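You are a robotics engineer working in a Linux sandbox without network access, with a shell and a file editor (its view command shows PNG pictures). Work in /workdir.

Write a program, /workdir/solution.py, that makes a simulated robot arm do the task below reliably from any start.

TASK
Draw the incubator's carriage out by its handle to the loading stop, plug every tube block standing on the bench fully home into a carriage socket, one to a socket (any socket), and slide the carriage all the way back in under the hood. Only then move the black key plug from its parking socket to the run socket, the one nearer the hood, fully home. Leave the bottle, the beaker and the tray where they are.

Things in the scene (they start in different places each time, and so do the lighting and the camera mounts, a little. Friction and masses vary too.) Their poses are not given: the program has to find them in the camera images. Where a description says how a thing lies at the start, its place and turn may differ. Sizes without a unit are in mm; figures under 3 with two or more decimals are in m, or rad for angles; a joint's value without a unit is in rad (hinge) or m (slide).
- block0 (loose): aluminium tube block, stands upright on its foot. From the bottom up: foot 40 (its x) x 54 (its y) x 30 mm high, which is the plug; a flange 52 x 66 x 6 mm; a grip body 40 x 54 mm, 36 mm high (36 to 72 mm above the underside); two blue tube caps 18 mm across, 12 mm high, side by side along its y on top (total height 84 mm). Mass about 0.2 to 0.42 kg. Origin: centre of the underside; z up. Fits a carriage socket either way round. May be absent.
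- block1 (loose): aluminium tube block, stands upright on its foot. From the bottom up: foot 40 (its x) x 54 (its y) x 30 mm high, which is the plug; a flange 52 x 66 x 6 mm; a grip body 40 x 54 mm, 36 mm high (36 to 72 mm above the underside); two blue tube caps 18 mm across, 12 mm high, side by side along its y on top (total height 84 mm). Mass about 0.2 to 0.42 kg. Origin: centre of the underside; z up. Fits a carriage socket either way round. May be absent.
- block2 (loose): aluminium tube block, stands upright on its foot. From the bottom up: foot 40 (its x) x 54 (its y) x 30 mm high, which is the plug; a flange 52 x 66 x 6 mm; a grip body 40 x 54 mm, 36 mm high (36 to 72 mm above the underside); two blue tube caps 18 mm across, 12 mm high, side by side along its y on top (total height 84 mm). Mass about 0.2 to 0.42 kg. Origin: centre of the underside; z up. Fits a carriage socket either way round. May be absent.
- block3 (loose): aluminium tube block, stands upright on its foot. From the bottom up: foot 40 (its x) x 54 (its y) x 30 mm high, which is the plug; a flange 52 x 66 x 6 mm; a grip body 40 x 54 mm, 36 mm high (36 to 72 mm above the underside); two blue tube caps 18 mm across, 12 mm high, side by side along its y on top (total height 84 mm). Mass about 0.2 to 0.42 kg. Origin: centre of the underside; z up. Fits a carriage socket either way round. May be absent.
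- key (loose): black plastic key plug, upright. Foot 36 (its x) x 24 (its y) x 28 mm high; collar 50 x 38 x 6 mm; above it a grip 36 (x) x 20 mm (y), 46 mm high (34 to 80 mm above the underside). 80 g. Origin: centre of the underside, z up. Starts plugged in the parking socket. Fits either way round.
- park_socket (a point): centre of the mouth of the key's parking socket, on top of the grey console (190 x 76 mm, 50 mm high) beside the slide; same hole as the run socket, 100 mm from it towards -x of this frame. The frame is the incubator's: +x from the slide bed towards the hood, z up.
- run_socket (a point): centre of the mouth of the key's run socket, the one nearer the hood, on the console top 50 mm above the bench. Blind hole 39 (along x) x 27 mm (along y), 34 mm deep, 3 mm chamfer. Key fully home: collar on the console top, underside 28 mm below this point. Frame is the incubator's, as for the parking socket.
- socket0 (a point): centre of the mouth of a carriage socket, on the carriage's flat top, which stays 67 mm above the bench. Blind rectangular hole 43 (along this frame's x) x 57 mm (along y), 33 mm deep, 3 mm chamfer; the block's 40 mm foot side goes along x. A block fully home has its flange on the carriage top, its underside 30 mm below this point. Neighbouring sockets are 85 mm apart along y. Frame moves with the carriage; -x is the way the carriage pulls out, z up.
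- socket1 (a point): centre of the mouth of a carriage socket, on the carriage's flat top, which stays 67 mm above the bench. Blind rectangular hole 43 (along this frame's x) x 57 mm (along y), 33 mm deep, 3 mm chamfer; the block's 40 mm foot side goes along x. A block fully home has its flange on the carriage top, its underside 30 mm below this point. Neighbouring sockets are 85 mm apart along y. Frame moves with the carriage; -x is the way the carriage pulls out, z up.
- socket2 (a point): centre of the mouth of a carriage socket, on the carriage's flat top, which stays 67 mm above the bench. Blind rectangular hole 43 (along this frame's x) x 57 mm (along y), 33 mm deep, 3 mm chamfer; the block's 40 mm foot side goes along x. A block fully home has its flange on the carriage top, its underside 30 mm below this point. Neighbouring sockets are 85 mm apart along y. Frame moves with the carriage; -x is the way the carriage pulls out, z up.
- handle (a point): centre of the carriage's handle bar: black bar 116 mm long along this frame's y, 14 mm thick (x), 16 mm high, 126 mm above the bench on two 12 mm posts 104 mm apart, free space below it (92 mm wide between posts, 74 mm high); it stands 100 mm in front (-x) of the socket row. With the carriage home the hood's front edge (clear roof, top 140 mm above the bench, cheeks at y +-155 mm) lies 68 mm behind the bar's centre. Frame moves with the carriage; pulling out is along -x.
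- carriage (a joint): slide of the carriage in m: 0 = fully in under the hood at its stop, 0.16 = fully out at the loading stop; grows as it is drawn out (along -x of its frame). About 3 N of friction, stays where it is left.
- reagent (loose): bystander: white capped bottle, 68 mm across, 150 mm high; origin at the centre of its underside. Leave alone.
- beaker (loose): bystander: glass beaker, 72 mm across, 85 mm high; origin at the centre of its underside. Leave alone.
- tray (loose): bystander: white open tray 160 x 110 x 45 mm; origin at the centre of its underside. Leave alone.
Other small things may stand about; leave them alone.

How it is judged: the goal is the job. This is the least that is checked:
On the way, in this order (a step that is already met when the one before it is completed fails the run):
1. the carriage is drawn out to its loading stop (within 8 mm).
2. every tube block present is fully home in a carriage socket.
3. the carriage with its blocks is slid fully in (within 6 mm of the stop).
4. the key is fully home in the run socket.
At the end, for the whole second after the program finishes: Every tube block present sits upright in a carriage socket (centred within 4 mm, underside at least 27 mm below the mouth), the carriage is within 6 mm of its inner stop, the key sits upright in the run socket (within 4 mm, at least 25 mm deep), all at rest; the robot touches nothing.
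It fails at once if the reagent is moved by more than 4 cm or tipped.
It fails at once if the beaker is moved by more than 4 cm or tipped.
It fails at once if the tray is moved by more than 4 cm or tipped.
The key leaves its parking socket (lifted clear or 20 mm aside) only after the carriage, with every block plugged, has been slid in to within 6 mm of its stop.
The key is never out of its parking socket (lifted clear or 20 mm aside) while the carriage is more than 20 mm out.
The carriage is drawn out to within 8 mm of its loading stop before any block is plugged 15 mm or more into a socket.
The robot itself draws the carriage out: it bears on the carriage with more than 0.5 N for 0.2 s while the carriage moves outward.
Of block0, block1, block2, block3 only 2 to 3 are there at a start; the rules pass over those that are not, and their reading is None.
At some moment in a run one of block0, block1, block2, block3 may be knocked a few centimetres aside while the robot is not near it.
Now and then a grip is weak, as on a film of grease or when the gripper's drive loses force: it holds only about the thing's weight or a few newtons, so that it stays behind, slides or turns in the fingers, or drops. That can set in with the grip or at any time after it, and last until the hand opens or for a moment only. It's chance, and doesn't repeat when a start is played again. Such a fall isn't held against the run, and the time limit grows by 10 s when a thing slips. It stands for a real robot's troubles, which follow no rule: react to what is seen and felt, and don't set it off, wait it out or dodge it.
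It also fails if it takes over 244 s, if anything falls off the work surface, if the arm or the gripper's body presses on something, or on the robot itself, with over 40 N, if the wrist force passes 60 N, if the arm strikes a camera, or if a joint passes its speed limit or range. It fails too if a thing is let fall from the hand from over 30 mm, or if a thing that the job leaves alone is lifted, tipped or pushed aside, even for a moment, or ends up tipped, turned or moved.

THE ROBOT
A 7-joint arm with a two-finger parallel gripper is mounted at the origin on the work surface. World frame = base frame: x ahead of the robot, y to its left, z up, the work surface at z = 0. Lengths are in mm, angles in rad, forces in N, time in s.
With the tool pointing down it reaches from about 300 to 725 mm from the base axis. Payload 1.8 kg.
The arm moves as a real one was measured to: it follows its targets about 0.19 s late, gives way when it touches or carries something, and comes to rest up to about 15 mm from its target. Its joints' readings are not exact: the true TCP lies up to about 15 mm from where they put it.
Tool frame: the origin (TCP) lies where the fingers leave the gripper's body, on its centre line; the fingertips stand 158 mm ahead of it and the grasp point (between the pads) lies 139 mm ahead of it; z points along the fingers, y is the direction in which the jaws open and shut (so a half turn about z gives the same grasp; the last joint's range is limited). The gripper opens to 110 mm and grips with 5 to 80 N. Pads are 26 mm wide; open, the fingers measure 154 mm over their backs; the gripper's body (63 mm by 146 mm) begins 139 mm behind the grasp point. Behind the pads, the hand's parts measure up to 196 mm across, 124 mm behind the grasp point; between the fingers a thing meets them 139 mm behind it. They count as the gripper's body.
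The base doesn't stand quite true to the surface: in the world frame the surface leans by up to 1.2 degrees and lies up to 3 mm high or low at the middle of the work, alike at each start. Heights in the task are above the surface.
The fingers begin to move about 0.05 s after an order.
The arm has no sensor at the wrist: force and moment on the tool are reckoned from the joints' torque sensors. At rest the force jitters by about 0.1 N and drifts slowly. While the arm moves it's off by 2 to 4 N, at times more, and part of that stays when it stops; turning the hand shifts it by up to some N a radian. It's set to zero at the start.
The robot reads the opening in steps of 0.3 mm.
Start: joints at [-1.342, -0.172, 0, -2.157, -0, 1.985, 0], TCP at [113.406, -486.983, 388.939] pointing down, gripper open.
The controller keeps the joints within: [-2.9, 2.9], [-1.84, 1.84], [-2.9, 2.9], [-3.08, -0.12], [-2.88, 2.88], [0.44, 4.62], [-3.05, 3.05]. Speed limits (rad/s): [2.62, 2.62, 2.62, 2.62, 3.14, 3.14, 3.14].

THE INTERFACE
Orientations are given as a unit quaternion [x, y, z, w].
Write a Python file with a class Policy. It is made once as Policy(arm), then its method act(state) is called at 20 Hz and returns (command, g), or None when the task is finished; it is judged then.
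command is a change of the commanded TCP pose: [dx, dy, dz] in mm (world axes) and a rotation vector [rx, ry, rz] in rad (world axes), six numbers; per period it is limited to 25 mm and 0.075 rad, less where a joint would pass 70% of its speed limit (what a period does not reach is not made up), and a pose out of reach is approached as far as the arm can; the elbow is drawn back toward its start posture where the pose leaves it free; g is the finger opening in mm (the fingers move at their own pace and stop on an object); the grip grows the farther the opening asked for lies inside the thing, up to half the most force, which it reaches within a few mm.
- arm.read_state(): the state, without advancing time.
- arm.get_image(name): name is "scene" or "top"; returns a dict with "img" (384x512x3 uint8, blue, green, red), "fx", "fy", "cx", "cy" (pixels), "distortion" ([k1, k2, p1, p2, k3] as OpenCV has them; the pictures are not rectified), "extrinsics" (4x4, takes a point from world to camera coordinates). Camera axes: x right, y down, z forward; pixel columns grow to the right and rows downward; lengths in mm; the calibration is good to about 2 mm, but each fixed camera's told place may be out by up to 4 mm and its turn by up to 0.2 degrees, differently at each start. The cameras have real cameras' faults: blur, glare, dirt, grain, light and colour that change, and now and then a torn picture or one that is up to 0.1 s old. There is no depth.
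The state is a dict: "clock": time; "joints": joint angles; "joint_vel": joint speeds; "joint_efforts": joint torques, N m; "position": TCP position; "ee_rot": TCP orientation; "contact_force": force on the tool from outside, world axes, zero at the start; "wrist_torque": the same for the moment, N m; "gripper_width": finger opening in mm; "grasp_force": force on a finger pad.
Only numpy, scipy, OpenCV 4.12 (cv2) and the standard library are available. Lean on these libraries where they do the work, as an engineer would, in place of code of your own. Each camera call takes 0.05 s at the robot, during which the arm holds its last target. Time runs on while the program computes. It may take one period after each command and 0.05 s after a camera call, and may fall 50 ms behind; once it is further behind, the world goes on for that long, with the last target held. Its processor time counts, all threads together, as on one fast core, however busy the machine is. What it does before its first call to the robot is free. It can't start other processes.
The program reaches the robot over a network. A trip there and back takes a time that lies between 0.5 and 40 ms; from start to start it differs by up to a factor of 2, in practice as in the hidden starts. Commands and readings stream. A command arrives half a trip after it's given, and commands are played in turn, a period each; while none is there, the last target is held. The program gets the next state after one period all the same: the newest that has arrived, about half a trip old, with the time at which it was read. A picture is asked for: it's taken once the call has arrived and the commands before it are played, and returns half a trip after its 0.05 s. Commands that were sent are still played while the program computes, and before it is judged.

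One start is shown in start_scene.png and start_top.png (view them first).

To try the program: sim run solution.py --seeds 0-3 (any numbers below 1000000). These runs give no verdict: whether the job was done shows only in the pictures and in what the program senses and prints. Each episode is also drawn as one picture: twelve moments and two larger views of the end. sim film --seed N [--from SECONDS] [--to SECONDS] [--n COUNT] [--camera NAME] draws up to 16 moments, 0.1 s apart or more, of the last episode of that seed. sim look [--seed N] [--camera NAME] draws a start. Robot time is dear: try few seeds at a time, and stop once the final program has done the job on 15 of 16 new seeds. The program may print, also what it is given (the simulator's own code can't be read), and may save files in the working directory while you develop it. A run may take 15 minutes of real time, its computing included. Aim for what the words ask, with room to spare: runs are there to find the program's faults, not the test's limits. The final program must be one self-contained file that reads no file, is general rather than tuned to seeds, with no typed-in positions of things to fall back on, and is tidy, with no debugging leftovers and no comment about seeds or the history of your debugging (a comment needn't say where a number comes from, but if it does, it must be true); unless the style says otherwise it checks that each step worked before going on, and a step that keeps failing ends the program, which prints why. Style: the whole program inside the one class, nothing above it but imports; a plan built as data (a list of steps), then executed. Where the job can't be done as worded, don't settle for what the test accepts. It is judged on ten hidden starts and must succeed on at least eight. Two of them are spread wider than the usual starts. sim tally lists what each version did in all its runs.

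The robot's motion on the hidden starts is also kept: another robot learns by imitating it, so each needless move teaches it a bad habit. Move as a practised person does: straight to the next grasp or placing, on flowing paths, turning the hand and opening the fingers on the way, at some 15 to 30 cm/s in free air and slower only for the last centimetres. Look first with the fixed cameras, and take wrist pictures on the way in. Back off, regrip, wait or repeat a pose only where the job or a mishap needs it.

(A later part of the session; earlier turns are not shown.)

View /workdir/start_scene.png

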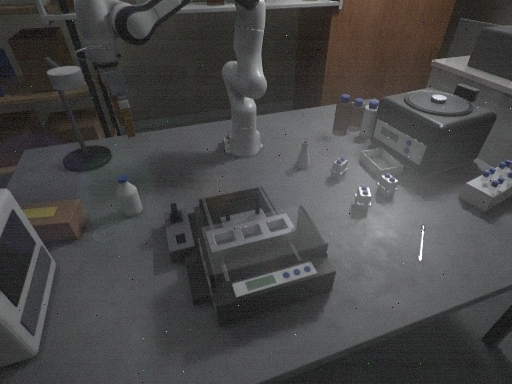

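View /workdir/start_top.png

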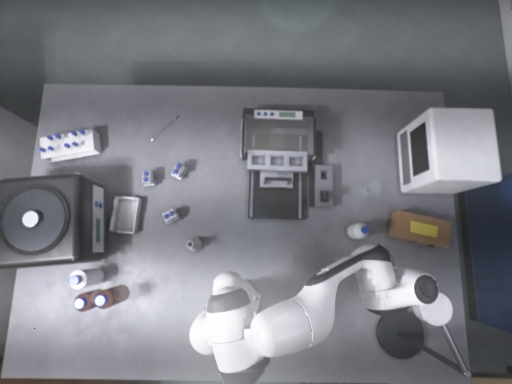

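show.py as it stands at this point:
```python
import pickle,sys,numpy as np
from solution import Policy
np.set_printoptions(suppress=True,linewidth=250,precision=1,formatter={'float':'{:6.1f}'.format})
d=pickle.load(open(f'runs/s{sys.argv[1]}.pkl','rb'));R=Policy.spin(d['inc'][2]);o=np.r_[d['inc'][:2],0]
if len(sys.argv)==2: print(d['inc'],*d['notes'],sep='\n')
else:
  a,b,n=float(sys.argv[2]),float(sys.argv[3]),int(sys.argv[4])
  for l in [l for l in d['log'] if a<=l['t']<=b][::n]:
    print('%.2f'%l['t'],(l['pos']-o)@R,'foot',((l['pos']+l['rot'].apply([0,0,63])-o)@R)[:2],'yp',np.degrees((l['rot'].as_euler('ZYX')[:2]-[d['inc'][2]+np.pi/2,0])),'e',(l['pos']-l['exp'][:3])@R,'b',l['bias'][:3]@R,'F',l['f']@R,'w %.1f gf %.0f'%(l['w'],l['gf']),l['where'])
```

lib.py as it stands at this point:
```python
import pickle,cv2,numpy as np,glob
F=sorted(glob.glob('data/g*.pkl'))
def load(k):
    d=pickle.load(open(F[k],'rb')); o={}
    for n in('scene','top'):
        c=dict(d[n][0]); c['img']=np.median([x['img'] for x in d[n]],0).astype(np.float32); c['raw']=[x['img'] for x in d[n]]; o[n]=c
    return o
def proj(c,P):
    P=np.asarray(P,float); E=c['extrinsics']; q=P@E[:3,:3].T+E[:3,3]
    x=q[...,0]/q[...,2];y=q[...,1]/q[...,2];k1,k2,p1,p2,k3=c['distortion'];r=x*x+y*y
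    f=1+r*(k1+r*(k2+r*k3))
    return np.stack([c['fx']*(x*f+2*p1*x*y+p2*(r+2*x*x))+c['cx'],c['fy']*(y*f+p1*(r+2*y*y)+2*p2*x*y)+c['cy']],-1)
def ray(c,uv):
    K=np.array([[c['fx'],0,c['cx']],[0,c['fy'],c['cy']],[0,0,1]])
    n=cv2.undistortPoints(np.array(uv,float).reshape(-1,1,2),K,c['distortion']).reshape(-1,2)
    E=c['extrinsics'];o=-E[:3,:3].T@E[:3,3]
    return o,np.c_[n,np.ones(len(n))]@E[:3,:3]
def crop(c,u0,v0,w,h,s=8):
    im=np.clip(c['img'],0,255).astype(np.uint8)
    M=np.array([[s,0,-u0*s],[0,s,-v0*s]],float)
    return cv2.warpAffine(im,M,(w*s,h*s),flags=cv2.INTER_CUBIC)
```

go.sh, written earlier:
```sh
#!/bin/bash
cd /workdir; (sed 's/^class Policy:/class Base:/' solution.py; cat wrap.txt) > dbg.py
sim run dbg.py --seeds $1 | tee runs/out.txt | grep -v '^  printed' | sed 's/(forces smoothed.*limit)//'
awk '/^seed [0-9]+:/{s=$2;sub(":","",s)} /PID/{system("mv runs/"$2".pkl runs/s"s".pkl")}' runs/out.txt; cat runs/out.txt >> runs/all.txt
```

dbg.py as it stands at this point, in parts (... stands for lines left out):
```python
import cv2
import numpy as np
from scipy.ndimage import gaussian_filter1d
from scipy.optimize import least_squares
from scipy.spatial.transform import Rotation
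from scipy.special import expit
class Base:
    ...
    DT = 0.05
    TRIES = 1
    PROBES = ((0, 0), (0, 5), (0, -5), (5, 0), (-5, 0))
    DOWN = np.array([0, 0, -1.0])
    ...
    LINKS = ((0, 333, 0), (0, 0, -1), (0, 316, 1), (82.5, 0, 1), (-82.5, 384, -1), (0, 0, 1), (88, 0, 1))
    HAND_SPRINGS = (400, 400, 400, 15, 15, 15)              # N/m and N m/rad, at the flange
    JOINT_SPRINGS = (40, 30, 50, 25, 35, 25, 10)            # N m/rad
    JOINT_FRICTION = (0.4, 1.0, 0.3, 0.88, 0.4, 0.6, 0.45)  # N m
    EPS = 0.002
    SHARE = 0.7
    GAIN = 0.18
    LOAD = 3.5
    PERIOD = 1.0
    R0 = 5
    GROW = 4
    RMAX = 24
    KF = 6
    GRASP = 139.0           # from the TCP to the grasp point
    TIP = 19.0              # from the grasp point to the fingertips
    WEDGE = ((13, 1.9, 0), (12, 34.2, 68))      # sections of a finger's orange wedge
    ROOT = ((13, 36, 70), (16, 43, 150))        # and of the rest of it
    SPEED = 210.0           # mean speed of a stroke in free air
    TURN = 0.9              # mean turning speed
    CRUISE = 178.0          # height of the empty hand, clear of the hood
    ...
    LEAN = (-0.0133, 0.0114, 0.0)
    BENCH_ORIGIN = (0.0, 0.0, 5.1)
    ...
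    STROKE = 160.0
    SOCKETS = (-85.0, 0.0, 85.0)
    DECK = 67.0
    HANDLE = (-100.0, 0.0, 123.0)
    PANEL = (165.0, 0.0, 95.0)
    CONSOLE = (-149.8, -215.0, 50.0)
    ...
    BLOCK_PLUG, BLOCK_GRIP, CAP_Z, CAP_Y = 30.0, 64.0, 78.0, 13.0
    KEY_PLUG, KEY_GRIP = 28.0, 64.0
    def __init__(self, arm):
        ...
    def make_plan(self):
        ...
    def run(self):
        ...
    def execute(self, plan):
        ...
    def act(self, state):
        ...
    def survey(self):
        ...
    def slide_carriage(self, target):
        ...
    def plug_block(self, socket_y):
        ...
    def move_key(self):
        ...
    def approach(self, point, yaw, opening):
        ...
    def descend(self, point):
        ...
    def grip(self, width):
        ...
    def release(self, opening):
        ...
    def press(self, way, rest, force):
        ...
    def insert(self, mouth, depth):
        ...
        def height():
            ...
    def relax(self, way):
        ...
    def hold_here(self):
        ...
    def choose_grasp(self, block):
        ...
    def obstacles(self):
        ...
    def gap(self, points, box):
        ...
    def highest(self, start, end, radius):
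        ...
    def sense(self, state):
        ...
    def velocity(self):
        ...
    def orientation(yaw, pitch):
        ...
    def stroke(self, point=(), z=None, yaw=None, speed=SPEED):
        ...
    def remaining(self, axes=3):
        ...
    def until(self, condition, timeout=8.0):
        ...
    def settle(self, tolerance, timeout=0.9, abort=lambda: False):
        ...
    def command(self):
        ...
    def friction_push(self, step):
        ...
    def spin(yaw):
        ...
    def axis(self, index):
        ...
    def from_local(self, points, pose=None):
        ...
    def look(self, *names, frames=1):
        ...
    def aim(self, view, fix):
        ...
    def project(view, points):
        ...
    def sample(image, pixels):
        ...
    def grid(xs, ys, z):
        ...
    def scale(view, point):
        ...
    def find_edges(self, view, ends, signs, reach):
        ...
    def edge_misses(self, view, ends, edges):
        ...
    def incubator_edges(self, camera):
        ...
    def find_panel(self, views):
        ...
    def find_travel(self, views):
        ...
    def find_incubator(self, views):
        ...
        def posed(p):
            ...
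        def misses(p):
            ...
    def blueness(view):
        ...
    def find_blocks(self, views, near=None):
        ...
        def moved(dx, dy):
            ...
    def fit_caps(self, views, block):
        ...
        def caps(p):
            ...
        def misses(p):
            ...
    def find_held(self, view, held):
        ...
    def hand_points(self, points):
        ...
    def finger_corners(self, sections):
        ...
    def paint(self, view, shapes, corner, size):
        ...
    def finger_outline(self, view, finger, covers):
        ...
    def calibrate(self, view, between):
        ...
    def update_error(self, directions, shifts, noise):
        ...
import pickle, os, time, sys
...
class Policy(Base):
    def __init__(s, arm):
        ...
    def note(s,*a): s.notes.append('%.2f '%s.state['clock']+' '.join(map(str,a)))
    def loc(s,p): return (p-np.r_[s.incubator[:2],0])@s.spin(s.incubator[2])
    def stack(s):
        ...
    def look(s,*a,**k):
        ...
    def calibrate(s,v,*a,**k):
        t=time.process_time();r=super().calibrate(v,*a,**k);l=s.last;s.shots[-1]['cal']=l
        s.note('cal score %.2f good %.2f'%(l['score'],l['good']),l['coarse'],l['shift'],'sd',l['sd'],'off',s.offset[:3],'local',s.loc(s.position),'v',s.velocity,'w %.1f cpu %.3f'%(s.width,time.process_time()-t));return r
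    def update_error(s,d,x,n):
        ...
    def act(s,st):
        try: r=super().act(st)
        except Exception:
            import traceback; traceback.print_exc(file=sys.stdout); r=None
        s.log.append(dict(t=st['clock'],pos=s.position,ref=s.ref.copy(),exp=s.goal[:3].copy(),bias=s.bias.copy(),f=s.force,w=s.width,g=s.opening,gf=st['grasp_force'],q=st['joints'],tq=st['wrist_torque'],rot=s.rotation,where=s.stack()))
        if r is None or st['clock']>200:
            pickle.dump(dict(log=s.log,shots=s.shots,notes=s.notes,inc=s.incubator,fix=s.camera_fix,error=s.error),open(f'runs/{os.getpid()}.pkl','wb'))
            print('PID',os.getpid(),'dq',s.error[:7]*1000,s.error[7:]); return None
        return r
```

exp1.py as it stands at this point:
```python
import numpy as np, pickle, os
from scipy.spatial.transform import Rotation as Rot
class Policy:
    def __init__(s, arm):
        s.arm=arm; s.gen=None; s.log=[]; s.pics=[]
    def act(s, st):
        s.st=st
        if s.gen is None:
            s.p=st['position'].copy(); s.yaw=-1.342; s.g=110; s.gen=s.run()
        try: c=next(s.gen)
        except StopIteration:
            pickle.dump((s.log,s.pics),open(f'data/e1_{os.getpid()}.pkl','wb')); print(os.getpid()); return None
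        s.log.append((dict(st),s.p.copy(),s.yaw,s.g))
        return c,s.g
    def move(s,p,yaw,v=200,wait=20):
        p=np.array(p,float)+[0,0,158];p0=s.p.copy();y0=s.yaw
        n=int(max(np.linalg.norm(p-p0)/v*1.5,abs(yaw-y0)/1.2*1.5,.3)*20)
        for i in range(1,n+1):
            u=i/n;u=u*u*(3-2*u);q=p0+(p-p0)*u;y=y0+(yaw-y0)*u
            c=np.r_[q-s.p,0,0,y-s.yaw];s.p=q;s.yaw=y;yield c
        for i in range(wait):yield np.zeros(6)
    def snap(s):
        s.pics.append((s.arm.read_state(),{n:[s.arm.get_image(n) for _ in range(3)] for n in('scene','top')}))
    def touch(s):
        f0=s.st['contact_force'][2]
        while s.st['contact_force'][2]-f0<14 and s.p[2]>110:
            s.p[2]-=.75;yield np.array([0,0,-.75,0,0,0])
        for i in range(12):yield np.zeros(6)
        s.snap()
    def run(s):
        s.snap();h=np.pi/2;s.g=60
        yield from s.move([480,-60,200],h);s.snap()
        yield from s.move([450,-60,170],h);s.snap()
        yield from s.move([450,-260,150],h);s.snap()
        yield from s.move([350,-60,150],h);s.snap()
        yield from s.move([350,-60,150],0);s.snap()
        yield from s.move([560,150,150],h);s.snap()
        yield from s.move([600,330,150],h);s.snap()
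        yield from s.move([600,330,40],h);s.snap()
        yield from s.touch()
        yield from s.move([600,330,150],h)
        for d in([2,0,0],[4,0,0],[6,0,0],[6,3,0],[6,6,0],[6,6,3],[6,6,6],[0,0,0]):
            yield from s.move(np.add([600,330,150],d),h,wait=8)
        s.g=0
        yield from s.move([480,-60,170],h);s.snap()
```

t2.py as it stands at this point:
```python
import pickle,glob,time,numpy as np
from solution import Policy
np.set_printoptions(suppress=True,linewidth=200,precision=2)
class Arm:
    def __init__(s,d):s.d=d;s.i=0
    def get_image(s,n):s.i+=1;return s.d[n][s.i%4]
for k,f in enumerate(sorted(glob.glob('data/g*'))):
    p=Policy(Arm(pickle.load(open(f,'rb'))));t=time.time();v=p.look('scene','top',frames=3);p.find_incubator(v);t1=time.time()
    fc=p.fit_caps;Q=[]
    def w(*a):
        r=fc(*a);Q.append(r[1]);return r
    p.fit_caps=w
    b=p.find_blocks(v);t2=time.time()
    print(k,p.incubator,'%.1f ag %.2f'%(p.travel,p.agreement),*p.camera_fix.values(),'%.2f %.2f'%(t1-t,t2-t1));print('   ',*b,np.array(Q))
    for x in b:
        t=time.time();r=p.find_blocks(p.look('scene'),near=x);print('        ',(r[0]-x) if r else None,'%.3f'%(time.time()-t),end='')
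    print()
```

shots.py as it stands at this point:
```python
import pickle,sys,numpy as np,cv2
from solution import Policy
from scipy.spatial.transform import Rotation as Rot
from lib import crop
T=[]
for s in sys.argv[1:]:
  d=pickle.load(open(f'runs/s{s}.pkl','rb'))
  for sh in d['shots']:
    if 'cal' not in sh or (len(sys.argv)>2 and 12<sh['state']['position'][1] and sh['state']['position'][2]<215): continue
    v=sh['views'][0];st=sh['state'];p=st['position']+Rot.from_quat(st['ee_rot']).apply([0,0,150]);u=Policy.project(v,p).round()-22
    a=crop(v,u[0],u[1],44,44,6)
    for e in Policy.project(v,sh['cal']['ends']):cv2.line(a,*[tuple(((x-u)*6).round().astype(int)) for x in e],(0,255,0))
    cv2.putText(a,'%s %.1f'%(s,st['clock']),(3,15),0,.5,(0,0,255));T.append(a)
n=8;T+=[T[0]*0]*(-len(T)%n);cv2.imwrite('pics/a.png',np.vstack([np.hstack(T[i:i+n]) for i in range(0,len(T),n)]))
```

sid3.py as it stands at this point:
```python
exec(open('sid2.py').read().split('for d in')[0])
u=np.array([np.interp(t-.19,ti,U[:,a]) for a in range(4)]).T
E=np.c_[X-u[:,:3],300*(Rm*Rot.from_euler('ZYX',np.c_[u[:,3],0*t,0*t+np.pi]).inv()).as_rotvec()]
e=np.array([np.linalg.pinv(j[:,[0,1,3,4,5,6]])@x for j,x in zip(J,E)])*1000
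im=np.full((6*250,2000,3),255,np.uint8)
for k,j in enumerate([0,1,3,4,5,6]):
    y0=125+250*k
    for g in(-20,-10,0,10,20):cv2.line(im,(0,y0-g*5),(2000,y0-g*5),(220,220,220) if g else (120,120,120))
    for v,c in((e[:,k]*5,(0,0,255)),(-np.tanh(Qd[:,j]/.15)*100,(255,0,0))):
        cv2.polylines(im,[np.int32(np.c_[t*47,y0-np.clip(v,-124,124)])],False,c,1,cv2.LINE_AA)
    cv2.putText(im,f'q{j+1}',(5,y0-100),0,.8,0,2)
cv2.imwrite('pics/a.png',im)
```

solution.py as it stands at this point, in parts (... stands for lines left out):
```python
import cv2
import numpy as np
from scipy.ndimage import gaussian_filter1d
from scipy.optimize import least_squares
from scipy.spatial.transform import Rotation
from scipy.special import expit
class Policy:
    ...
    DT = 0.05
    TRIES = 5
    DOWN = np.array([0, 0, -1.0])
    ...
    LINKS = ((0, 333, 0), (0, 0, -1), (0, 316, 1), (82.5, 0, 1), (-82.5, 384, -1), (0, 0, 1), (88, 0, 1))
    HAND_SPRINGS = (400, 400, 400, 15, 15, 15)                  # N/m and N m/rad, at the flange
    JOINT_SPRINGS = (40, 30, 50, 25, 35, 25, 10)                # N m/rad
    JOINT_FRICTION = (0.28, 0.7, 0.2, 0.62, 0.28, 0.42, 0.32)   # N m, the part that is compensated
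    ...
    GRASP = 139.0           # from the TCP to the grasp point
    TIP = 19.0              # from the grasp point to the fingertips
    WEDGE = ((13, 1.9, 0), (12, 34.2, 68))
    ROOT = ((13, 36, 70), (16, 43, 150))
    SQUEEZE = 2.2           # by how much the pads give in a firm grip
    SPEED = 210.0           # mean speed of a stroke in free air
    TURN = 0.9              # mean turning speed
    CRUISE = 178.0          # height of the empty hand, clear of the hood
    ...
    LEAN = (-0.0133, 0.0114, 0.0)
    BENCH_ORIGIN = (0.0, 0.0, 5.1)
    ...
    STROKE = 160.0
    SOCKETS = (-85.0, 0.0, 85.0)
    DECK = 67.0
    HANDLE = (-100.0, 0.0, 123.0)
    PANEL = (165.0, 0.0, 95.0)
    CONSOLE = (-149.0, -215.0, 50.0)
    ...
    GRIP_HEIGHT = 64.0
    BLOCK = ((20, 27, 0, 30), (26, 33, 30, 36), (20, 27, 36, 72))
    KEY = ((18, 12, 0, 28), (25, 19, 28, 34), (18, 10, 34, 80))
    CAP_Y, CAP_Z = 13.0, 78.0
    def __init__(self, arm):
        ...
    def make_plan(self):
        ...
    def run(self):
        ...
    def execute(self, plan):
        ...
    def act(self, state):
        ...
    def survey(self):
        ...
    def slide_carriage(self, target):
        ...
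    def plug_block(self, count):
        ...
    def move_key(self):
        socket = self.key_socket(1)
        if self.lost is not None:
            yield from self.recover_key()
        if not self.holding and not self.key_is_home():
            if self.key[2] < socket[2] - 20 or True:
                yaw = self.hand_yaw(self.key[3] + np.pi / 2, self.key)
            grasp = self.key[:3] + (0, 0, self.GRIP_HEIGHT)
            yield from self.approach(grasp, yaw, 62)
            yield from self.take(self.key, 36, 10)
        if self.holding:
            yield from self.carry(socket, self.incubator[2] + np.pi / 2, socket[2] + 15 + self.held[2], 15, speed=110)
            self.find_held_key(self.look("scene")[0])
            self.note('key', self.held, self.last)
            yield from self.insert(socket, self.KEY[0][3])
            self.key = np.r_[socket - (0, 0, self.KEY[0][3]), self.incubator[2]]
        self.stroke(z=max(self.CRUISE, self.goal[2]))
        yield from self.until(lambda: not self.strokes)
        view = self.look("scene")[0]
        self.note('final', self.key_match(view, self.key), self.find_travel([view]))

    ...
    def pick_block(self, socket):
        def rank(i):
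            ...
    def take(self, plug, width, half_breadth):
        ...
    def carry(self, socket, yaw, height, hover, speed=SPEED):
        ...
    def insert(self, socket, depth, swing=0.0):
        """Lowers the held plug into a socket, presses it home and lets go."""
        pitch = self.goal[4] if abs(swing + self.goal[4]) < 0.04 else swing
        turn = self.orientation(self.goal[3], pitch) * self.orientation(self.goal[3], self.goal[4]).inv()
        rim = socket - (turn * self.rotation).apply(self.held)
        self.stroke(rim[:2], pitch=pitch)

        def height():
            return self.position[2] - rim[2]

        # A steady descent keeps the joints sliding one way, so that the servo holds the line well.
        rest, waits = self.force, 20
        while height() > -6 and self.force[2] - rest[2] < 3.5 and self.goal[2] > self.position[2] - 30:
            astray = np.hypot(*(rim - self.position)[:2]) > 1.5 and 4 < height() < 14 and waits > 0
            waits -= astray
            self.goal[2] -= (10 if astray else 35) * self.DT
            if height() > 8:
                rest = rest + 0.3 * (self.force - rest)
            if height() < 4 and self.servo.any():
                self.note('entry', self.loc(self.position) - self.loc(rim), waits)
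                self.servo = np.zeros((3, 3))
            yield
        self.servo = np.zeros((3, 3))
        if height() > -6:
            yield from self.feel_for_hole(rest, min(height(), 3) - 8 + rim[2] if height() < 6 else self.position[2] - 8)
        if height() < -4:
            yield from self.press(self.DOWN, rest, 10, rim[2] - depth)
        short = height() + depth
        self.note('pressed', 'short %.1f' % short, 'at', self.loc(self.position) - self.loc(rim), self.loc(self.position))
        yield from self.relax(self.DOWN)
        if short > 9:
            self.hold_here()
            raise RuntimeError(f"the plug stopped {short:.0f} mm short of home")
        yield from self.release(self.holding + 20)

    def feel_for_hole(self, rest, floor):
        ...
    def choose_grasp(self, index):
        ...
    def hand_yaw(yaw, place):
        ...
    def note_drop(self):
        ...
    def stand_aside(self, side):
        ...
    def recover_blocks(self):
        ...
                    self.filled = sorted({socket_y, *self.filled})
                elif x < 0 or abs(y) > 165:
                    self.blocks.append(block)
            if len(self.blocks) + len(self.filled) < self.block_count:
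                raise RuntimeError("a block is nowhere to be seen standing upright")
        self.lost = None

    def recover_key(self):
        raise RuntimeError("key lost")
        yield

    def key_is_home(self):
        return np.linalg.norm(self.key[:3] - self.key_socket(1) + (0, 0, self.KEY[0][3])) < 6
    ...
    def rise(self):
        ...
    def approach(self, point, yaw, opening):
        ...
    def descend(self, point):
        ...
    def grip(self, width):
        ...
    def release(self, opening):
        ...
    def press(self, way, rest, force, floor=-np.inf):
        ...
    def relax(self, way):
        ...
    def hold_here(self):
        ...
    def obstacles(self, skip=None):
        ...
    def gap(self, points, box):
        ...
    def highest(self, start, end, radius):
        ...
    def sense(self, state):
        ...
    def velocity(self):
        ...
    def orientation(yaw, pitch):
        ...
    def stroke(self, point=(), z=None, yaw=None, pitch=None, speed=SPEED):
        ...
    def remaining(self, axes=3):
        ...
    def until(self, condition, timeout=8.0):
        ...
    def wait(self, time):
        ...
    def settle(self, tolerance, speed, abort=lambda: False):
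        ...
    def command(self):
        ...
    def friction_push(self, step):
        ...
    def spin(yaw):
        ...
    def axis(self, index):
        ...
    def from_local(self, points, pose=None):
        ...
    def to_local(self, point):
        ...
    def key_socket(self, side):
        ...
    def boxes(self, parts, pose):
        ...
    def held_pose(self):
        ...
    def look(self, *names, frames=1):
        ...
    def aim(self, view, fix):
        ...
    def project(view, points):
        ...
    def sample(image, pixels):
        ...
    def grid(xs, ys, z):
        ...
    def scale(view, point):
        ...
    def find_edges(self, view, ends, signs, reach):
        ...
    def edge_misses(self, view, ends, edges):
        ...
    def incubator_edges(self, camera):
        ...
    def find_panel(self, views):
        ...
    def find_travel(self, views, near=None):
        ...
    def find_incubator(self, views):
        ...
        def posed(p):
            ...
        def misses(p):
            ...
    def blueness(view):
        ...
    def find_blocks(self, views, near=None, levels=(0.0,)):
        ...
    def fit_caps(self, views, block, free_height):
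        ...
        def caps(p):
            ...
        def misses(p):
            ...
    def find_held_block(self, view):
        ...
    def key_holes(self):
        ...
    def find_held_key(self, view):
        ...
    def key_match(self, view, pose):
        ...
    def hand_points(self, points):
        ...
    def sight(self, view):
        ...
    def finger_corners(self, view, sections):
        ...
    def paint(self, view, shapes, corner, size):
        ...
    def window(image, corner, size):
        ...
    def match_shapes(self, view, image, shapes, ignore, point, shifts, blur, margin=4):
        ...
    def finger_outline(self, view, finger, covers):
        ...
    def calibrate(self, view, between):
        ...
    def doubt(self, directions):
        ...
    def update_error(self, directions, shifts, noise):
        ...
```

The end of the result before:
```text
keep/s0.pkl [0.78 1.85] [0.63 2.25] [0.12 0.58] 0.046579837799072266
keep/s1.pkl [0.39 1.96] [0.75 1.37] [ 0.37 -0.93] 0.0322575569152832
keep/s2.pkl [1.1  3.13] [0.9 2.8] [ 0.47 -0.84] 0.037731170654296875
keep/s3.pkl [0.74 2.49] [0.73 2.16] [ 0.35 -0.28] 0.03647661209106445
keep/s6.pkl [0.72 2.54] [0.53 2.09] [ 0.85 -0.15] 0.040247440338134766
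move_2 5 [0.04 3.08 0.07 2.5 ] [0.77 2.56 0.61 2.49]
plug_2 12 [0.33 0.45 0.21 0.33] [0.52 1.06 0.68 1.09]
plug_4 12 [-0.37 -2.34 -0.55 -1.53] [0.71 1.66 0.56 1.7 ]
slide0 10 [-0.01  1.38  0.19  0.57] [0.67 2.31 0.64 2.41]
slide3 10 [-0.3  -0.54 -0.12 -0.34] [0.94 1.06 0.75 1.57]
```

```bash
cd /workdir; sed -i 's/abs(swing + self.goal\[4\])/abs(swing - self.goal[4])/' solution.py
python3 - <<'E'
s=open('wrap.txt').read()
s=s.replace("s.note('cal score %.2f good %.2f'%(l['score'],l['good']),l['coarse'],l['shift'],'sd',l['sd'],'off',s.offset[:3],'local',s.loc(s.position),'v',s.velocity,'w %.1f cpu %.3f'%(s.width,time.process_time()-t))","s.note('cal %.2f'%l['score'],l['coarse'],l['shift'],'off',s.offset[:3],'local',s.loc(s.position))")
s=s.replace("        s.log.append(","""        gf=st['grasp_force']
        if s.holding and gf<33 and s.log[-1]['gf']>=33: s.note('WEAK',round(gf),s.width,s.stack())
        s.log.append(""").replace("s.log=[];","s.log=[dict(gf=0)][:0];")
open('wrap.txt','w').write(s)
E
cat > sum.sh <<'E'
for s in "$@"; do echo "== $s"; python3 show.py $s | grep -v ' cal \|^\[' | sed 's/array//g;s/np.float..//g' | cut -c1-200; done
E
./go.sh 4-7; sh sum.sh 4 5 6 7
```

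```text
seed 4: ran (2.35 s, 0.69 s of it while the program computed)
  peaks : {'wrist_N': 0.21, 'joint_speed': 0.01}
    Traceback (most recent call last):
      File "/workdir/dbg.py", line 1045, in act
        try: r=super().act(st)
               ~~~~~~~~~~~^^^^
      File "/workdir/dbg.py", line 126, in act
        next(self.job)
        ~~~~^^^^^^^^^^
      File "/workdir/dbg.py", line 93, in run
        if (yield from self.execute([("look at the bench", self.survey, ())])):
            ^^^^^^^^^^^^^^^^^^^^^^^^^^^^^^^^^^^^^^^^^^^^^^^^^^^^^^^^^^^^^^^^^
      File "/workdir/dbg.py", line 102, in execute
        yield from action(*arguments)
      File "/workdir/dbg.py", line 138, in survey
        self.blocks = self.find_blocks(views)[:len(self.SOCKETS)]
                      ~~~~~~~~~~~~~~~~^^^^^^^
      File "/workdir/dbg.py", line 800, in find_blocks
        found.append(self.fit_caps(views, np.array([xs[i], ys[j], level, turn[i, j]]), len(levels) > 1))
                     ~~~~~~~~~~~~~^^^^^^^^^^^^^^^^^^^^^^^^^^^^^^^^^^^^^^^^^^^^^^^^^^^^^^^^^^^^^^^^^^^^^
      File "/workdir/dbg.py", line 833, in fit_caps
        if np.hypot(*(p - block)[:2]) > 25 or abs(p[4] - self.CAP_Y) > 2.5:
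                      ~~^~~~~~~
    ValueError: operands could not be broadcast together with shapes (5,) (4,) 
    PID 32189 dq [0. 0. 0. 0. 0. 0. 0.] [0. 0. 0.]
seed 5: ran (2.35 s, 0.69 s of it while the program computed)
  peaks : {'wrist_N': 0.21, 'joint_speed': 0.01}
    Traceback (most recent call last):
      File "/workdir/dbg.py", line 1045, in act
        try: r=super().act(st)
               ~~~~~~~~~~~^^^^
      File "/workdir/dbg.py", line 126, in act
        next(self.job)
        ~~~~^^^^^^^^^^
      File "/workdir/dbg.py", line 93, in run
        if (yield from self.execute([("look at the bench", self.survey, ())])):
            ^^^^^^^^^^^^^^^^^^^^^^^^^^^^^^^^^^^^^^^^^^^^^^^^^^^^^^^^^^^^^^^^^
      File "/workdir/dbg.py", line 102, in execute
        yield from action(*arguments)
      File "/workdir/dbg.py", line 138, in survey
        self.blocks = self.find_blocks(views)[:len(self.SOCKETS)]
                      ~~~~~~~~~~~~~~~~^^^^^^^
      File "/workdir/dbg.py", line 800, in find_blocks
        found.append(self.fit_caps(views, np.array([xs[i], ys[j], level, turn[i, j]]), len(levels) > 1))
                     ~~~~~~~~~~~~~^^^^^^^^^^^^^^^^^^^^^^^^^^^^^^^^^^^^^^^^^^^^^^^^^^^^^^^^^^^^^^^^^^^^^
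      File "/workdir/dbg.py", line 833, in fit_caps
        if np.hypot(*(p - block)[:2]) > 25 or abs(p[4] - self.CAP_Y) > 2.5:
                      ~~^~~~~~~
    ValueError: operands could not be broadcast together with shapes (5,) (4,) 
    PID 32193 dq [0. 0. 0. 0. 0. 0. 0.] [0. 0. 0.]
seed 6: ran (2.4 s, 0.74 s of it while the program computed)
  peaks : {'wrist_N': 0.2, 'joint_speed': 0.01}
    Traceback (most recent call last):
      File "/workdir/dbg.py", line 1045, in act
        try: r=super().act(st)
               ~~~~~~~~~~~^^^^
      File "/workdir/dbg.py", line 126, in act
        next(self.job)
        ~~~~^^^^^^^^^^
      File "/workdir/dbg.py", line 93, in run
        if (yield from self.execute([("look at the bench", self.survey, ())])):
            ^^^^^^^^^^^^^^^^^^^^^^^^^^^^^^^^^^^^^^^^^^^^^^^^^^^^^^^^^^^^^^^^^
      File "/workdir/dbg.py", line 102, in execute
        yield from action(*arguments)
      File "/workdir/dbg.py", line 138, in survey
        self.blocks = self.find_blocks(views)[:len(self.SOCKETS)]
                      ~~~~~~~~~~~~~~~~^^^^^^^
      File "/workdir/dbg.py", line 800, in find_blocks
        found.append(self.fit_caps(views, np.array([xs[i], ys[j], level, turn[i, j]]), len(levels) > 1))
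                     ~~~~~~~~~~~~~^^^^^^^^^^^^^^^^^^^^^^^^^^^^^^^^^^^^^^^^^^^^^^^^^^^^^^^^^^^^^^^^^^^^^
      File "/workdir/dbg.py", line 833, in fit_caps
        if np.hypot(*(p - block)[:2]) > 25 or abs(p[4] - self.CAP_Y) > 2.5:
                      ~~^~~~~~~
    ValueError: operands could not be broadcast together with shapes (5,) (4,) 
    PID 32197 dq [0. 0. 0. 0. 0. 0. 0.] [0. 0. 0.]
seed 7: ran (2.29 s, 0.63 s of it while the program computed)
  peaks : {'wrist_N': 0.21, 'joint_speed': 0.01}
    Traceback (most recent call last):
      File "/workdir/dbg.py", line 1045, in act
        try: r=super().act(st)
               ~~~~~~~~~~~^^^^
      File "/workdir/dbg.py", line 126, in act
        next(self.job)
        ~~~~^^^^^^^^^^
      File "/workdir/dbg.py", line 93, in run
        if (yield from self.execute([("look at the bench", self.survey, ())])):
            ^^^^^^^^^^^^^^^^^^^^^^^^^^^^^^^^^^^^^^^^^^^^^^^^^^^^^^^^^^^^^^^^^
      File "/workdir/dbg.py", line 102, in execute
        yield from action(*arguments)
      File "/workdir/dbg.py", line 138, in survey
        self.blocks = self.find_blocks(views)[:len(self.SOCKETS)]
                      ~~~~~~~~~~~~~~~~^^^^^^^
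      File "/workdir/dbg.py", line 800, in find_blocks
        found.append(self.fit_caps(views, np.array([xs[i], ys[j], level, turn[i, j]]), len(levels) > 1))
                     ~~~~~~~~~~~~~^^^^^^^^^^^^^^^^^^^^^^^^^^^^^^^^^^^^^^^^^^^^^^^^^^^^^^^^^^^^^^^^^^^^^
      File "/workdir/dbg.py", line 833, in fit_caps
        if np.hypot(*(p - block)[:2]) > 25 or abs(p[4] - self.CAP_Y) > 2.5:
                      ~~^~~~~~~
    ValueError: operands could not be broadcast together with shapes (5,) (4,) 
    PID 32194 dq [0. 0. 0. 0. 0. 0. 0.] [0. 0. 0.]
seed 4 drawn, picture: /workdir/pics/film_33_4.png
seed 5 drawn, picture: /workdir/pics/film_33_5.png
seed 6 drawn, picture: /workdir/pics/film_33_6.png
seed 7 drawn, picture: /workdir/pics/film_33_7.png
4 run
== 4
== 5
== 6
== 7
```

```bash
cd /workdir; sed -i 's/np.hypot(\*(p - block)\[:2\]) > 25/np.hypot(*(p[:2] - block[:2])) > 25/' solution.py; sed -i "s/%(p.travel,p.agreement)/%(p.travel,p.find_travel(v[:1]))/" t2.py; sed -i 's/^    for x in b:/    print("   L",*p.find_blocks(v,levels=np.arange(0,73,12.)),time.time()-t2)\n    for x in []:/' t2.py; OMP_NUM_THREADS=1 python3 t2.py | cut -c1-220| grep .; ./go.sh 4; sh sum.sh 4
```

```text
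0 [730.25  -1.09   0.14] 32.3 ag 32.50 [-1.45  1.34 -1.73 -0.83 -0.82 -0.74] [-2.14  1.53 -0.13 -1.15 -1.85  0.47] 2.89 0.39
    [395.32 232.08  -0.01   1.03] [492.87 373.62  -0.01   2.12] [626.95 279.29   0.     2.14] [0.95 0.92 0.92 0.   0.   0.   0.   0.   0.   0.  ]
   L [471.96 176.33  59.49   1.03] [385.5  218.99  59.94   1.04] [476.39 350.69  71.91   2.13] [692.68 207.72  71.7    2.14] [611.39 267.16  47.98   2.13] [560.23 304.94  59.7    2.09] [659.64 243.67  35.78   2.15] 3.260
1 [ 702.75 -208.12   -0.15] 33.4 ag 33.50 [-1.02 -3.62 -0.64  2.85 -0.56 -0.18] [-0.33 -1.56  2.61  0.88 -0.44  0.13] 2.87 0.52
    [382.36 317.55   0.01   2.55] [575.53 194.41   0.03   2.25] [559.82 297.31   0.02   0.65] [0.92 0.93 0.93 0.   0.   0.   0.   0.   0.   0.  ]
   L [563.11 185.16  47.98   2.25] [544.22 280.93  60.38   0.64] [454.25 259.83  59.78   2.58] [411.22 294.09  24.72   2.58] [607.72 166.45  36.19   2.25] [604.05 253.55  47.87   0.65] 3.3683407306671143
2 [705.81 -79.17  -0.12] 17.0 ag 17.05 [-0.53 -1.04  2.32 -0.15 -0.79 -1.43] [ 0.15 -2.41  0.74  1.84  0.23  1.28] 3.25 0.51
    [618.07 155.8    0.01  -0.14] [433.42 404.08   0.02   2.1 ] [0.96 0.9  0.   0.   0.   0.   0.   0.   0.   0.  ]
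   L [668.47 115.41  54.77  -0.13] [595.17 144.76  72.84  -0.13] [518.02 326.12  71.89   2.02] [422.44 383.37  60.03   2.13] [475.12 365.99  36.04   2.02] 3.583848714828491
3 [721.34 -48.31   0.03] 44.5 ag 44.61 [ 0.13 -1.49  0.21 -1.53 -1.05 -1.09] [ 0.55 -0.75  1.22  0.02  0.6   1.55] 3.07 0.58
    [441.75 178.06  -0.     1.59] [600.6  264.68   0.     0.6 ] [0.96 0.96 0.   0.   0.   0.   0.   0.   0.   0.  ]
   L [430.76 167.1   60.03   1.6 ] [583.15 250.26  59.82   0.58] [498.59 140.1   47.61   1.62] [645.57 220.78  47.65   0.61] 3.59932804107666
4 [ 725.36 -137.36   -0.13] 53.3 ag 53.33 [ 0.59 -2.11 -0.77  1.14 -1.38 -1.22] [ 0.83  0.41  3.5  -1.07  0.43  2.21] 2.89 0.59
    [566.78 205.77   0.01   0.76] [603.01 369.47   0.04   2.88] [0.97 0.91 0.   0.   0.   0.   0.   0.   0.   0.  ]
   L [547.02 191.08  71.8    0.75] [589.61 353.77  47.98   2.88] [613.39 167.84  47.74   0.77] [657.01 308.51  59.61  -0.21] 3.4687182903289795
5 [718.15  37.73  -0.06] 2.8 ag 2.80 [ 0.06 -0.79 -1.87  0.23 -1.85  0.25] [-0.32  0.88 -0.26 -0.46 -0.26  1.34] 3.17 0.50
    [594.23 319.9   -0.     0.12] [459.11 401.56   0.     2.89] [0.8  0.82 0.   0.   0.   0.   0.   0.   0.   0.  ]
   L [662.67 246.69  72.57   0.1 ] [624.93 287.4   32.55   0.1 ] [527.09 334.42  59.81   2.86] [488.02 373.34  25.52   2.87] [442.76 374.03  80.96   2.86] 3.5021677017211914
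6 [630.36 -57.22  -0.04] 41.0 ag 40.96 [ 0.58 -1.07 -0.79 -1.06  0.1  -0.25] [ 0.55  0.61  2.2  -0.24  0.51  0.32] 2.98 0.38
    [376.36 263.16  -0.     2.25] [460.77 391.11  -0.     2.43] [0.97 0.97 0.   0.   0.   0.   0.   0.   0.5  0.  ]
   L [369.19 247.93  61.29   2.25] [447.81 366.38  71.92   2.43] [798.35  12.05  17.85  -0.04] 3.2339422702789307
7 [707.71 -40.29  -0.08] 48.8 ag 48.67 [ 0.14 -1.94 -0.72  0.91  0.16  0.17] [ 0.45  0.1   2.62 -0.32  0.35 -0.18] 2.99 0.45
    [596.89 183.84  -0.     0.51] [591.53 368.68   0.01   1.69] [0.98 0.96 0.   0.   0.   0.   0.   0.   0.   0.  ]
   L [578.14 172.67  60.03   0.52] [574.16 349.86  57.25   1.69] [642.83 142.67  47.83   0.5 ] [659.73 288.04  71.94   1.67] [625.07 328.88  36.12   1.67] 3.5515365600585938
8 [666.27 -14.3    0.08] 6.9 ag 6.83 [ 0.45  0.63  0.11 -2.2  -0.65 -0.8 ] [ 0.27  0.72  1.44 -0.71  0.36  1.22] 2.94 0.48
    [449.42 153.07  -0.     2.3 ] [527.29 248.4   -0.02   1.53] [449.59 400.59   0.     0.95] [0.96 0.93 0.9  0.   0.   0.   0.   0.   0.   0.  ]
   L [513.1  235.98  60.01   1.55] [441.05 145.98  47.34   2.29] [439.31 380.75  59.95   0.95] [493.85 124.83  35.96   2.35] [537.97  96.78  71.79   2.35] [568.75 213.57  35.95   1.51] [608.61 180.38  71.79   1.51] [507.
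9 [ 726.51 -106.07    0.08] 1.9 ag 1.95 [-0.62 -2.57  0.38 -0.89 -0.74 -0.57] [ 0.01 -2.1  -0.39  1.87  0.06  0.65] 3.13 0.45
    [570.62 445.91   0.     2.77] [478.68 165.43   0.01   0.26] [551.11 265.89   0.01   0.29] [0.92 0.91 0.   0.95 0.   0.   0.   0.   0.   0.  ]
   L [624.71 200.42  71.67   0.28] [546.18 120.36  59.37   0.25] [587.59 233.76  35.81   0.28] [642.73 360.04  71.7    2.77] [606.58 403.1   35.76   2.77] [574.47 441.31   3.85   2.77] [468.15 155.42  47.99   0.24] [552.
10 [ 752.42 -130.18   -0.11] 26.5 ag 26.47 [ 1.02 -1.21  0.33 -0.98 -0.38 -1.26] [ 1.32 -0.02  2.97 -0.51  0.9   1.63] 3.07 0.49
    [598.31  91.83   0.01   0.06] [470.59 288.6   -0.     0.65] [622.03 288.01   0.02   2.39] [0.93 0.97 0.96 0.   0.   0.   0.   0.   0.   0.  ]
   L [578.42  83.34  71.94   0.05] [654.01  52.43  59.87   0.08] [524.04 243.96  47.81   0.65] [664.05 243.3   47.92   2.42] [470.57 288.63  -0.11   0.65] [601.36 269.36  71.9    2.39] 2.971191644668579
11 [ 669.17 -202.45   -0.14] 57.4 ag 57.47 [-0.58  0.68 -0.15  0.5  -0.92  0.08] [-0.74  0.53  1.24 -0.66 -0.73  0.45] 2.99 0.52
    [498.17 349.81   0.     2.44] [380.14 331.4   -0.     0.3 ] [0.   0.93 0.91 0.   0.   0.   0.   0.   0.   0.  ]
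   L [574.49 277.21  71.72   2.45] [536.29 313.63  35.87   2.45] [468.85 261.02  71.8    0.31] [424.51 296.31  35.92   0.31] [498.94 349.07   0.82   2.44] [379.64 331.79  -0.44   0.3 ] 2.9603333473205566
12 [690.13 -73.53  -0.07] 54.9 ag 54.75 [-0.81 -1.06  1.12 -1.34 -1.36 -0.36] [-0.21 -1.74  0.04  1.52 -0.06  0.93] 3.18 0.55
    [354.84 303.64  -0.02   1.87] [428.9  207.49  -0.     1.92] [589.8  325.89   0.     1.16] [0.91 0.92 0.93 0.   0.   0.   0.   0.   0.   0.  ]
   L [636.01 278.66  47.55   1.18] [437.02 244.19  60.98   1.89] [416.53 192.34  71.87   1.92] [399.09 272.12  32.08   1.89] [354.   304.6   -2.03   1.87] [501.32 158.56  59.55   1.96] [590.21 325.42   0.56   1.16] 3.284
13 [ 659.95 -114.12   -0.1 ] 53.7 ag 53.53 [-0.23  2.42  1.74 -2.09 -1.33  0.66] [-0.23  0.19  0.4   0.11 -0.21  0.52] 3.02 0.44
    [347.38 390.89  -0.02   0.15] [520.08  83.16   0.01   1.75] [605.92 205.77   0.01   0.55] [0.91 0.96 0.95 0.   0.   0.   0.   0.   0.   0.  ]
   L [340.38 370.85  60.69   0.13] [506.07  76.84  59.96   1.76] [440.22 313.57  71.66   0.18] [395.05 351.42  36.27   0.18] [670.42 149.17  71.49   0.53] [587.62 192.94  60.01   0.55] [580.08  46.62  58.74   1.77] 3.414
14 [737.43 -80.2    0.11] 28.6 ag 28.45 [-0.52 -0.78 -1.11 -0.86 -0.37 -0.24] [-0.66  0.11 -0.18 -0.01 -0.49  0.15] 3.14 0.43
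    [504.05 280.73   0.01   0.24] [612.74 221.71   0.02   1.29] [ 0.89  0.93  0.    0.    0.    0.    0.    0.   -0.    0.  ]
   L [680.13 159.41  72.35   1.3 ] [543.17 247.21  35.69   0.22] [504.25 280.54   0.46   0.24] [613.41 220.57   2.22   1.29] 3.3655014038085938
15 [ 706.51 -146.09   -0.14] 28.0 ag 28.10 [-0.76  1.19  0.47 -0.03 -0.37  0.24] [-0.81  0.09  0.28 -0.33 -0.66 -0.2 ] 3.03 0.51
    [408.45 307.46   0.01   2.11] [511.68 249.68   0.     0.71] [0.9  0.92 0.   0.   0.   0.   0.   0.   0.   0.  ]
   L [398.08 290.41  59.96   2.13] [588.45 183.32  71.86   0.73] [452.39 272.08  35.87   2.03] [549.65 217.45  35.8    0.72] [511.73 249.62   0.2    0.71] 3.9334030151367188
seed 4: ran (39.42 s, 0.73 s of it while the program computed)
  peaks : {'wrist_N': 16.07, 'joint_speed': 0.28}
    done
    PID 3189 dq [ 4.7  6.2  4.5 -8.   2.  -3.7 -0. ] [-1.8  0.2 -0.7]
seed 4 drawn, picture: /workdir/pics/film_34_4.png
1 run
== 4
7.04 touch [-9.1]
7.40 travel 159.45428569841482 9.125504482947319
9.10 relook [-1.3  0.9 -0.   0. ]
13.50 held [ 1.2  0.  59.1] {'score': 0.88, 'was': ([ 2.7, -0. , 64.1]), 'caps': ([  0.7,   0. , -18.9]), 'side': 0.5, 'swing': 0.0, 'edge': 5.3} travel 159.7
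15.40 search 1.10 [-157.1   -3.6  121. ]
16.10 pressed short 4.2 at [  2.2  -1.9 -25.8] [-156.7   -2.7  100.4]
19.00 relook [-2.9  2.1  0.   0. ]
24.31 held [ 0.9  0.  59. ] {'score': 0.86, 'was': ([ 0.9, -0. , 64. ]), 'caps': ([ -0.1,   0. , -19. ]), 'side': 1.0, 'swing': 0.0, 'edge': 6.0} travel 158.5
25.16 entry [ 0.6 -0.1  2.8] 20
26.11 pressed short 4.2 at [  1.5   0.7 -25.8] [-156.3   85.4  100.2]
31.11 touch [-0.5]
31.46 travel 1.3835010210154872 -0.4583958147168289
36.11 key [-4.5  0.  83.6] {'score': 0.8, 'shift': ([-4.5,  0. , 19. ])}
36.11 entry [ 2.6 -1.2 -4.7] 20
37.06 pressed short 8.8 at [  3.1   0.  -19.2] [ -95.7 -211.6  114.4]
38.06 final 0.8025742 1.4378008615746425
```

```bash
cd /workdir; python3 show.py 4 34 38 2; cat > cr.py <<'E'
import pickle,sys,numpy as np,cv2
from solution import Policy
from lib import crop
T=[]
for s in sys.argv[1:]:
  d=pickle.load(open(f'runs/s{s}.pkl','rb'));p=Policy(None);p.incubator=d['inc']
  for sh in [x for x in d['shots'] if x['who'] in('move_key','recover_key')]:
    v=sh['views'][0];u=p.project(v,p.key_socket(0)+[0,0,30]).round()-35;a=crop(v,u[0],u[1],60,70,5);cv2.putText(a,'%s %.1f'%(s,sh['state']['clock']),(3,15),0,.5,(0,0,255));T.append(a)
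n=min(len(T),6);T+=[T[0]*0]*(-len(T)%n);cv2.imwrite('pics/a.png',np.vstack([np.hstack(T[i:i+n]) for i in range(0,len(T),n)]))
E
python3 cr.py 4
```

View /workdir/pics/a.png

```text
34.01 [-198.0 -215.5   86.6] foot [-198.8 -215.7] yp [   0.0    0.2] e [   1.0   -0.5    0.6] b [  -1.6    0.4    4.6] F [   6.0    3.7   -0.2] w 62.0 gf 0 move_key/take/descend/settle/until
34.11 [-197.2 -215.4   87.2] foot [-197.8 -215.6] yp [  -0.0    0.2] e [   1.8   -0.4    1.2] b [  -1.6    0.4    4.6] F [   5.9    3.6   -0.6] w 62.0 gf 0 move_key/take/grip/until
34.21 [-197.1 -215.1   87.1] foot [-197.8 -215.2] yp [  -0.0    0.1] e [   1.9   -0.1    1.1] b [  -1.6    0.4    4.6] F [   1.3    3.7    8.0] w 37.3 gf 5 move_key/take/grip/until
34.31 [-198.7 -215.3   87.1] foot [-199.6 -215.3] yp [  -0.1   -0.0] e [   0.3   -0.3    1.1] b [  -1.6    0.4    4.6] F [   6.5    3.3   -0.7] w 34.0 gf 40 move_key/take/grip/wait/until
34.46 [-198.2 -214.9   86.5] foot [-199.0 -214.8] yp [  -0.1   -0.1] e [   0.2    0.4  -43.0] b [  -2.0    0.5    3.5] F [   5.9    3.3    0.4] w 34.0 gf 40 move_key/carry/until
34.56 [-198.0 -214.8   86.6] foot [-198.8 -214.6] yp [  -0.1   -0.2] e [   0.4    0.6  -43.0] b [  -2.1    0.3    3.6] F [   5.2    3.2   -0.3] w 34.0 gf 40 move_key/carry/until
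34.66 [-197.9 -214.7   87.6] foot [-198.7 -214.5] yp [  -0.1   -0.2] e [   0.4    0.6  -42.0] b [  -2.2    0.2    4.1] F [   5.6    3.2   -2.5] w 34.0 gf 40 move_key/carry/until
34.76 [-197.7 -214.4   92.7] foot [-198.7 -214.0] yp [  -0.1   -0.3] e [ -98.7    0.7  -36.9] b [  -2.3    0.1    4.6] F [   5.4    3.1   -3.9] w 34.0 gf 40 move_key/carry/until
34.86 [-197.5 -214.3  103.0] foot [-198.5 -213.8] yp [  -0.1   -0.4] e [ -98.5    0.7  -26.6] b [  -2.4   -0.1    5.0] F [   5.0    2.9   -4.3] w 33.7 gf 40 move_key/carry/until
34.96 [-197.2 -214.5  115.5] foot [-198.2 -213.9] yp [  -0.1   -0.5] e [ -98.2    0.5  -14.1] b [  -2.3   -0.2    5.5] F [   4.2    3.5   -3.1] w 33.7 gf 40 move_key/carry/until
35.06 [-191.3 -214.8  125.9] foot [-191.9 -214.3] yp [  -0.1   -0.4] e [ -92.3    0.3   -3.6] b [  -2.3   -0.2    5.8] F [   5.4    3.5   -1.4] w 33.7 gf 40 move_key/carry/until
35.16 [-183.0 -213.0  132.8] foot [-183.2 -212.6] yp [  -0.1   -0.4] e [ -84.0    2.0    3.2] b [  -2.3   -0.3    5.7] F [   3.9    3.4   -0.4] w 33.7 gf 40 move_key/carry/until
35.26 [-172.4 -210.7  136.4] foot [-172.4 -210.3] yp [  -0.0   -0.4] e [ -73.4    4.3    6.8] b [  -2.2   -0.3    5.5] F [   4.2    3.6   -0.4] w 33.7 gf 40 move_key/carry/until
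35.36 [-159.0 -209.3  137.2] foot [-158.9 -208.8] yp [   0.0   -0.5] e [ -60.0    5.7    7.6] b [  -2.1   -0.4    5.2] F [   5.1    3.3   -0.7] w 33.7 gf 40 move_key/carry/until
35.46 [-144.1 -209.0  136.3] foot [-144.0 -208.4] yp [   0.0   -0.5] e [ -45.1    6.1    6.7] b [  -2.0   -0.5    5.0] F [   4.6    4.1   -1.3] w 33.7 gf 40 move_key/carry/settle/until
35.56 [-129.2 -209.3  134.6] foot [-129.2 -208.7] yp [  -0.0   -0.6] e [ -30.2    5.7    5.1] b [  -1.8   -0.6    4.8] F [   3.6    3.5   -1.3] w 33.7 gf 40 move_key/carry/settle/until
35.66 [-116.0 -209.8  132.7] foot [-116.0 -209.1] yp [  -0.0   -0.7] e [ -17.0    5.2    3.1] b [  -1.6   -0.8    4.6] F [   4.2    3.5   -0.8] w 33.7 gf 40 move_key/carry/settle/until
35.76 [-106.0 -210.4  130.8] foot [-106.0 -209.7] yp [  -0.0   -0.7] e [  -7.0    4.6    1.2] b [  -1.2   -1.2    4.5] F [   5.1    4.5   -0.3] w 33.7 gf 40 move_key/carry/settle/until
35.86 [-100.3 -211.3  129.1] foot [-100.3 -210.5] yp [   0.0   -0.7] e [  -1.3    3.7   -0.5] b [  -0.8   -2.0    4.6] F [   4.5    4.6   -0.2] w 33.7 gf 40 move_key/carry/settle/until
35.96 [ -97.8 -212.2  128.3] foot [ -97.9 -211.4] yp [   0.0   -0.7] e [   1.2    2.8   -1.3] b [  -0.8   -2.6    5.0] F [   4.1    4.9   -0.2] w 33.7 gf 40 move_key/carry/settle/until
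36.06 [ -96.2 -212.8  128.9] foot [ -96.3 -212.0] yp [   0.0   -0.7] e [   2.6   -1.2    1.1] b [  -1.1   -2.9    5.1] F [   4.5    5.4   -0.6] w 33.7 gf 40 move_key/insert
36.21 [ -95.9 -213.1  129.7] foot [ -96.1 -212.3] yp [   0.0   -0.7] e [   2.9   -1.5    5.3] b [  -1.1   -2.9    5.1] F [   5.1    5.0   -0.5] w 33.7 gf 40 move_key/insert
36.31 [ -96.0 -213.0  129.2] foot [ -96.2 -212.2] yp [  -0.0   -0.7] e [   2.8   -1.4    8.4] b [  -1.1   -2.9    5.1] F [   5.1    5.0   -0.7] w 33.7 gf 40 move_key/insert
36.41 [ -96.5 -212.4  127.7] foot [ -96.8 -211.6] yp [  -0.1   -0.8] e [   2.3   -0.8   10.3] b [  -1.1   -2.9    5.1] F [   5.7    4.6   -0.1] w 33.7 gf 40 move_key/insert
36.51 [ -96.9 -211.8  124.8] foot [ -97.3 -210.9] yp [  -0.1   -0.8] e [   1.9   -0.2   12.4] b [  -1.1   -2.9    5.1] F [   6.2    4.4   -0.0] w 33.7 gf 40 move_key/insert/press
36.61 [ -96.9 -211.4  120.9] foot [ -97.4 -210.5] yp [  -0.1   -0.9] e [   1.9    0.1   13.6] b [  -1.1   -2.9    5.1] F [   6.4    4.1    0.7] w 33.7 gf 40 move_key/insert/press
36.71 [ -96.9 -211.2  116.2] foot [ -97.4 -210.3] yp [  -0.1   -0.9] e [   3.1   -0.1   13.9] b [  -1.1   -2.9    5.1] F [   6.1    4.3    0.3] w 33.7 gf 40 move_key/insert/press
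36.81 [ -96.4 -211.4  114.5] foot [ -96.8 -210.5] yp [  -0.0   -0.8] e [   4.1   -0.5   13.2] b [  -1.1   -2.9    5.1] F [   5.0    4.7    5.9] w 34.0 gf 40 move_key/insert/press
36.91 [ -96.0 -211.5  114.5] foot [ -96.3 -210.6] yp [  -0.0   -0.8] e [   5.6   -1.0   15.6] b [  -1.1   -2.9    5.1] F [   4.7    4.6    6.2] w 34.0 gf 40 move_key/insert/press
37.01 [ -95.7 -211.6  114.4] foot [ -95.9 -210.7] yp [  -0.0   -0.8] e [   6.5   -1.3   16.7] b [  -1.1   -2.9    5.1] F [   4.4    4.9    8.0] w 34.0 gf 40 move_key/insert/press
37.11 [ -95.8 -211.5  114.4] foot [ -95.9 -210.7] yp [  -0.0   -0.7] e [  -0.1    0.1   -0.0] b [  -1.1   -2.9    0.0] F [   4.4    5.0    8.1] w 34.0 gf 40 move_key/insert/relax/wait/until
37.21 [ -95.4 -211.5  114.7] foot [ -95.5 -210.7] yp [  -0.0   -0.7] e [   0.2    0.1    0.3] b [  -1.1   -2.9    0.0] F [   5.7    4.3    0.5] w 34.0 gf 40 move_key/insert/relax/wait/until
37.31 [ -94.4 -211.3  114.7] foot [ -94.4 -210.5] yp [  -0.0   -0.7] e [   1.3    0.2    0.3] b [  -1.1   -2.9    0.0] F [   5.0    4.3    1.0] w 34.0 gf 40 move_key/insert/release/until
37.41 [ -93.7 -211.1  114.4] foot [ -93.7 -210.2] yp [   0.0   -0.7] e [   2.0    0.5    0.0] b [  -1.1   -2.9    0.0] F [   5.6    4.4   -0.3] w 51.4 gf 0 move_key/insert/release/until
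37.51 [ -93.5 -210.6  113.2] foot [ -93.5 -209.8] yp [   0.1   -0.8] e [   0.1    0.2  -64.8] b [  -3.2   -3.6    0.7] F [   5.7    4.1   -0.0] w 55.5 gf 0 move_key/until
37.61 [ -93.4 -210.4  112.4] foot [ -93.6 -209.5] yp [   0.0   -0.8] e [   0.1    0.4  -65.6] b [  -3.2   -3.8    1.4] F [   5.9    4.2   -0.6] w 56.0 gf 0 move_key/until
37.71 [ -93.2 -210.5  114.3] foot [ -93.3 -209.5] yp [   0.0   -0.8] e [   0.4    0.4  -63.7] b [  -3.2   -3.9    2.0] F [   5.8    4.5   -2.4] w 56.0 gf 0 move_key/until
37.81 [ -92.1 -210.9  121.1] foot [ -92.3 -210.0] yp [   0.0   -0.9] e [   1.4   -0.1  -56.9] b [  -3.4   -3.8    2.4] F [   6.7    3.8   -4.0] w 56.0 gf 0 move_key/until
37.91 [ -90.8 -211.5  133.8] foot [ -91.0 -210.5] yp [   0.0   -0.9] e [   2.7   -0.6  -44.2] b [  -3.7   -3.8    2.7] F [   6.0    2.8   -3.7] w 56.0 gf 0 move_key/until
```

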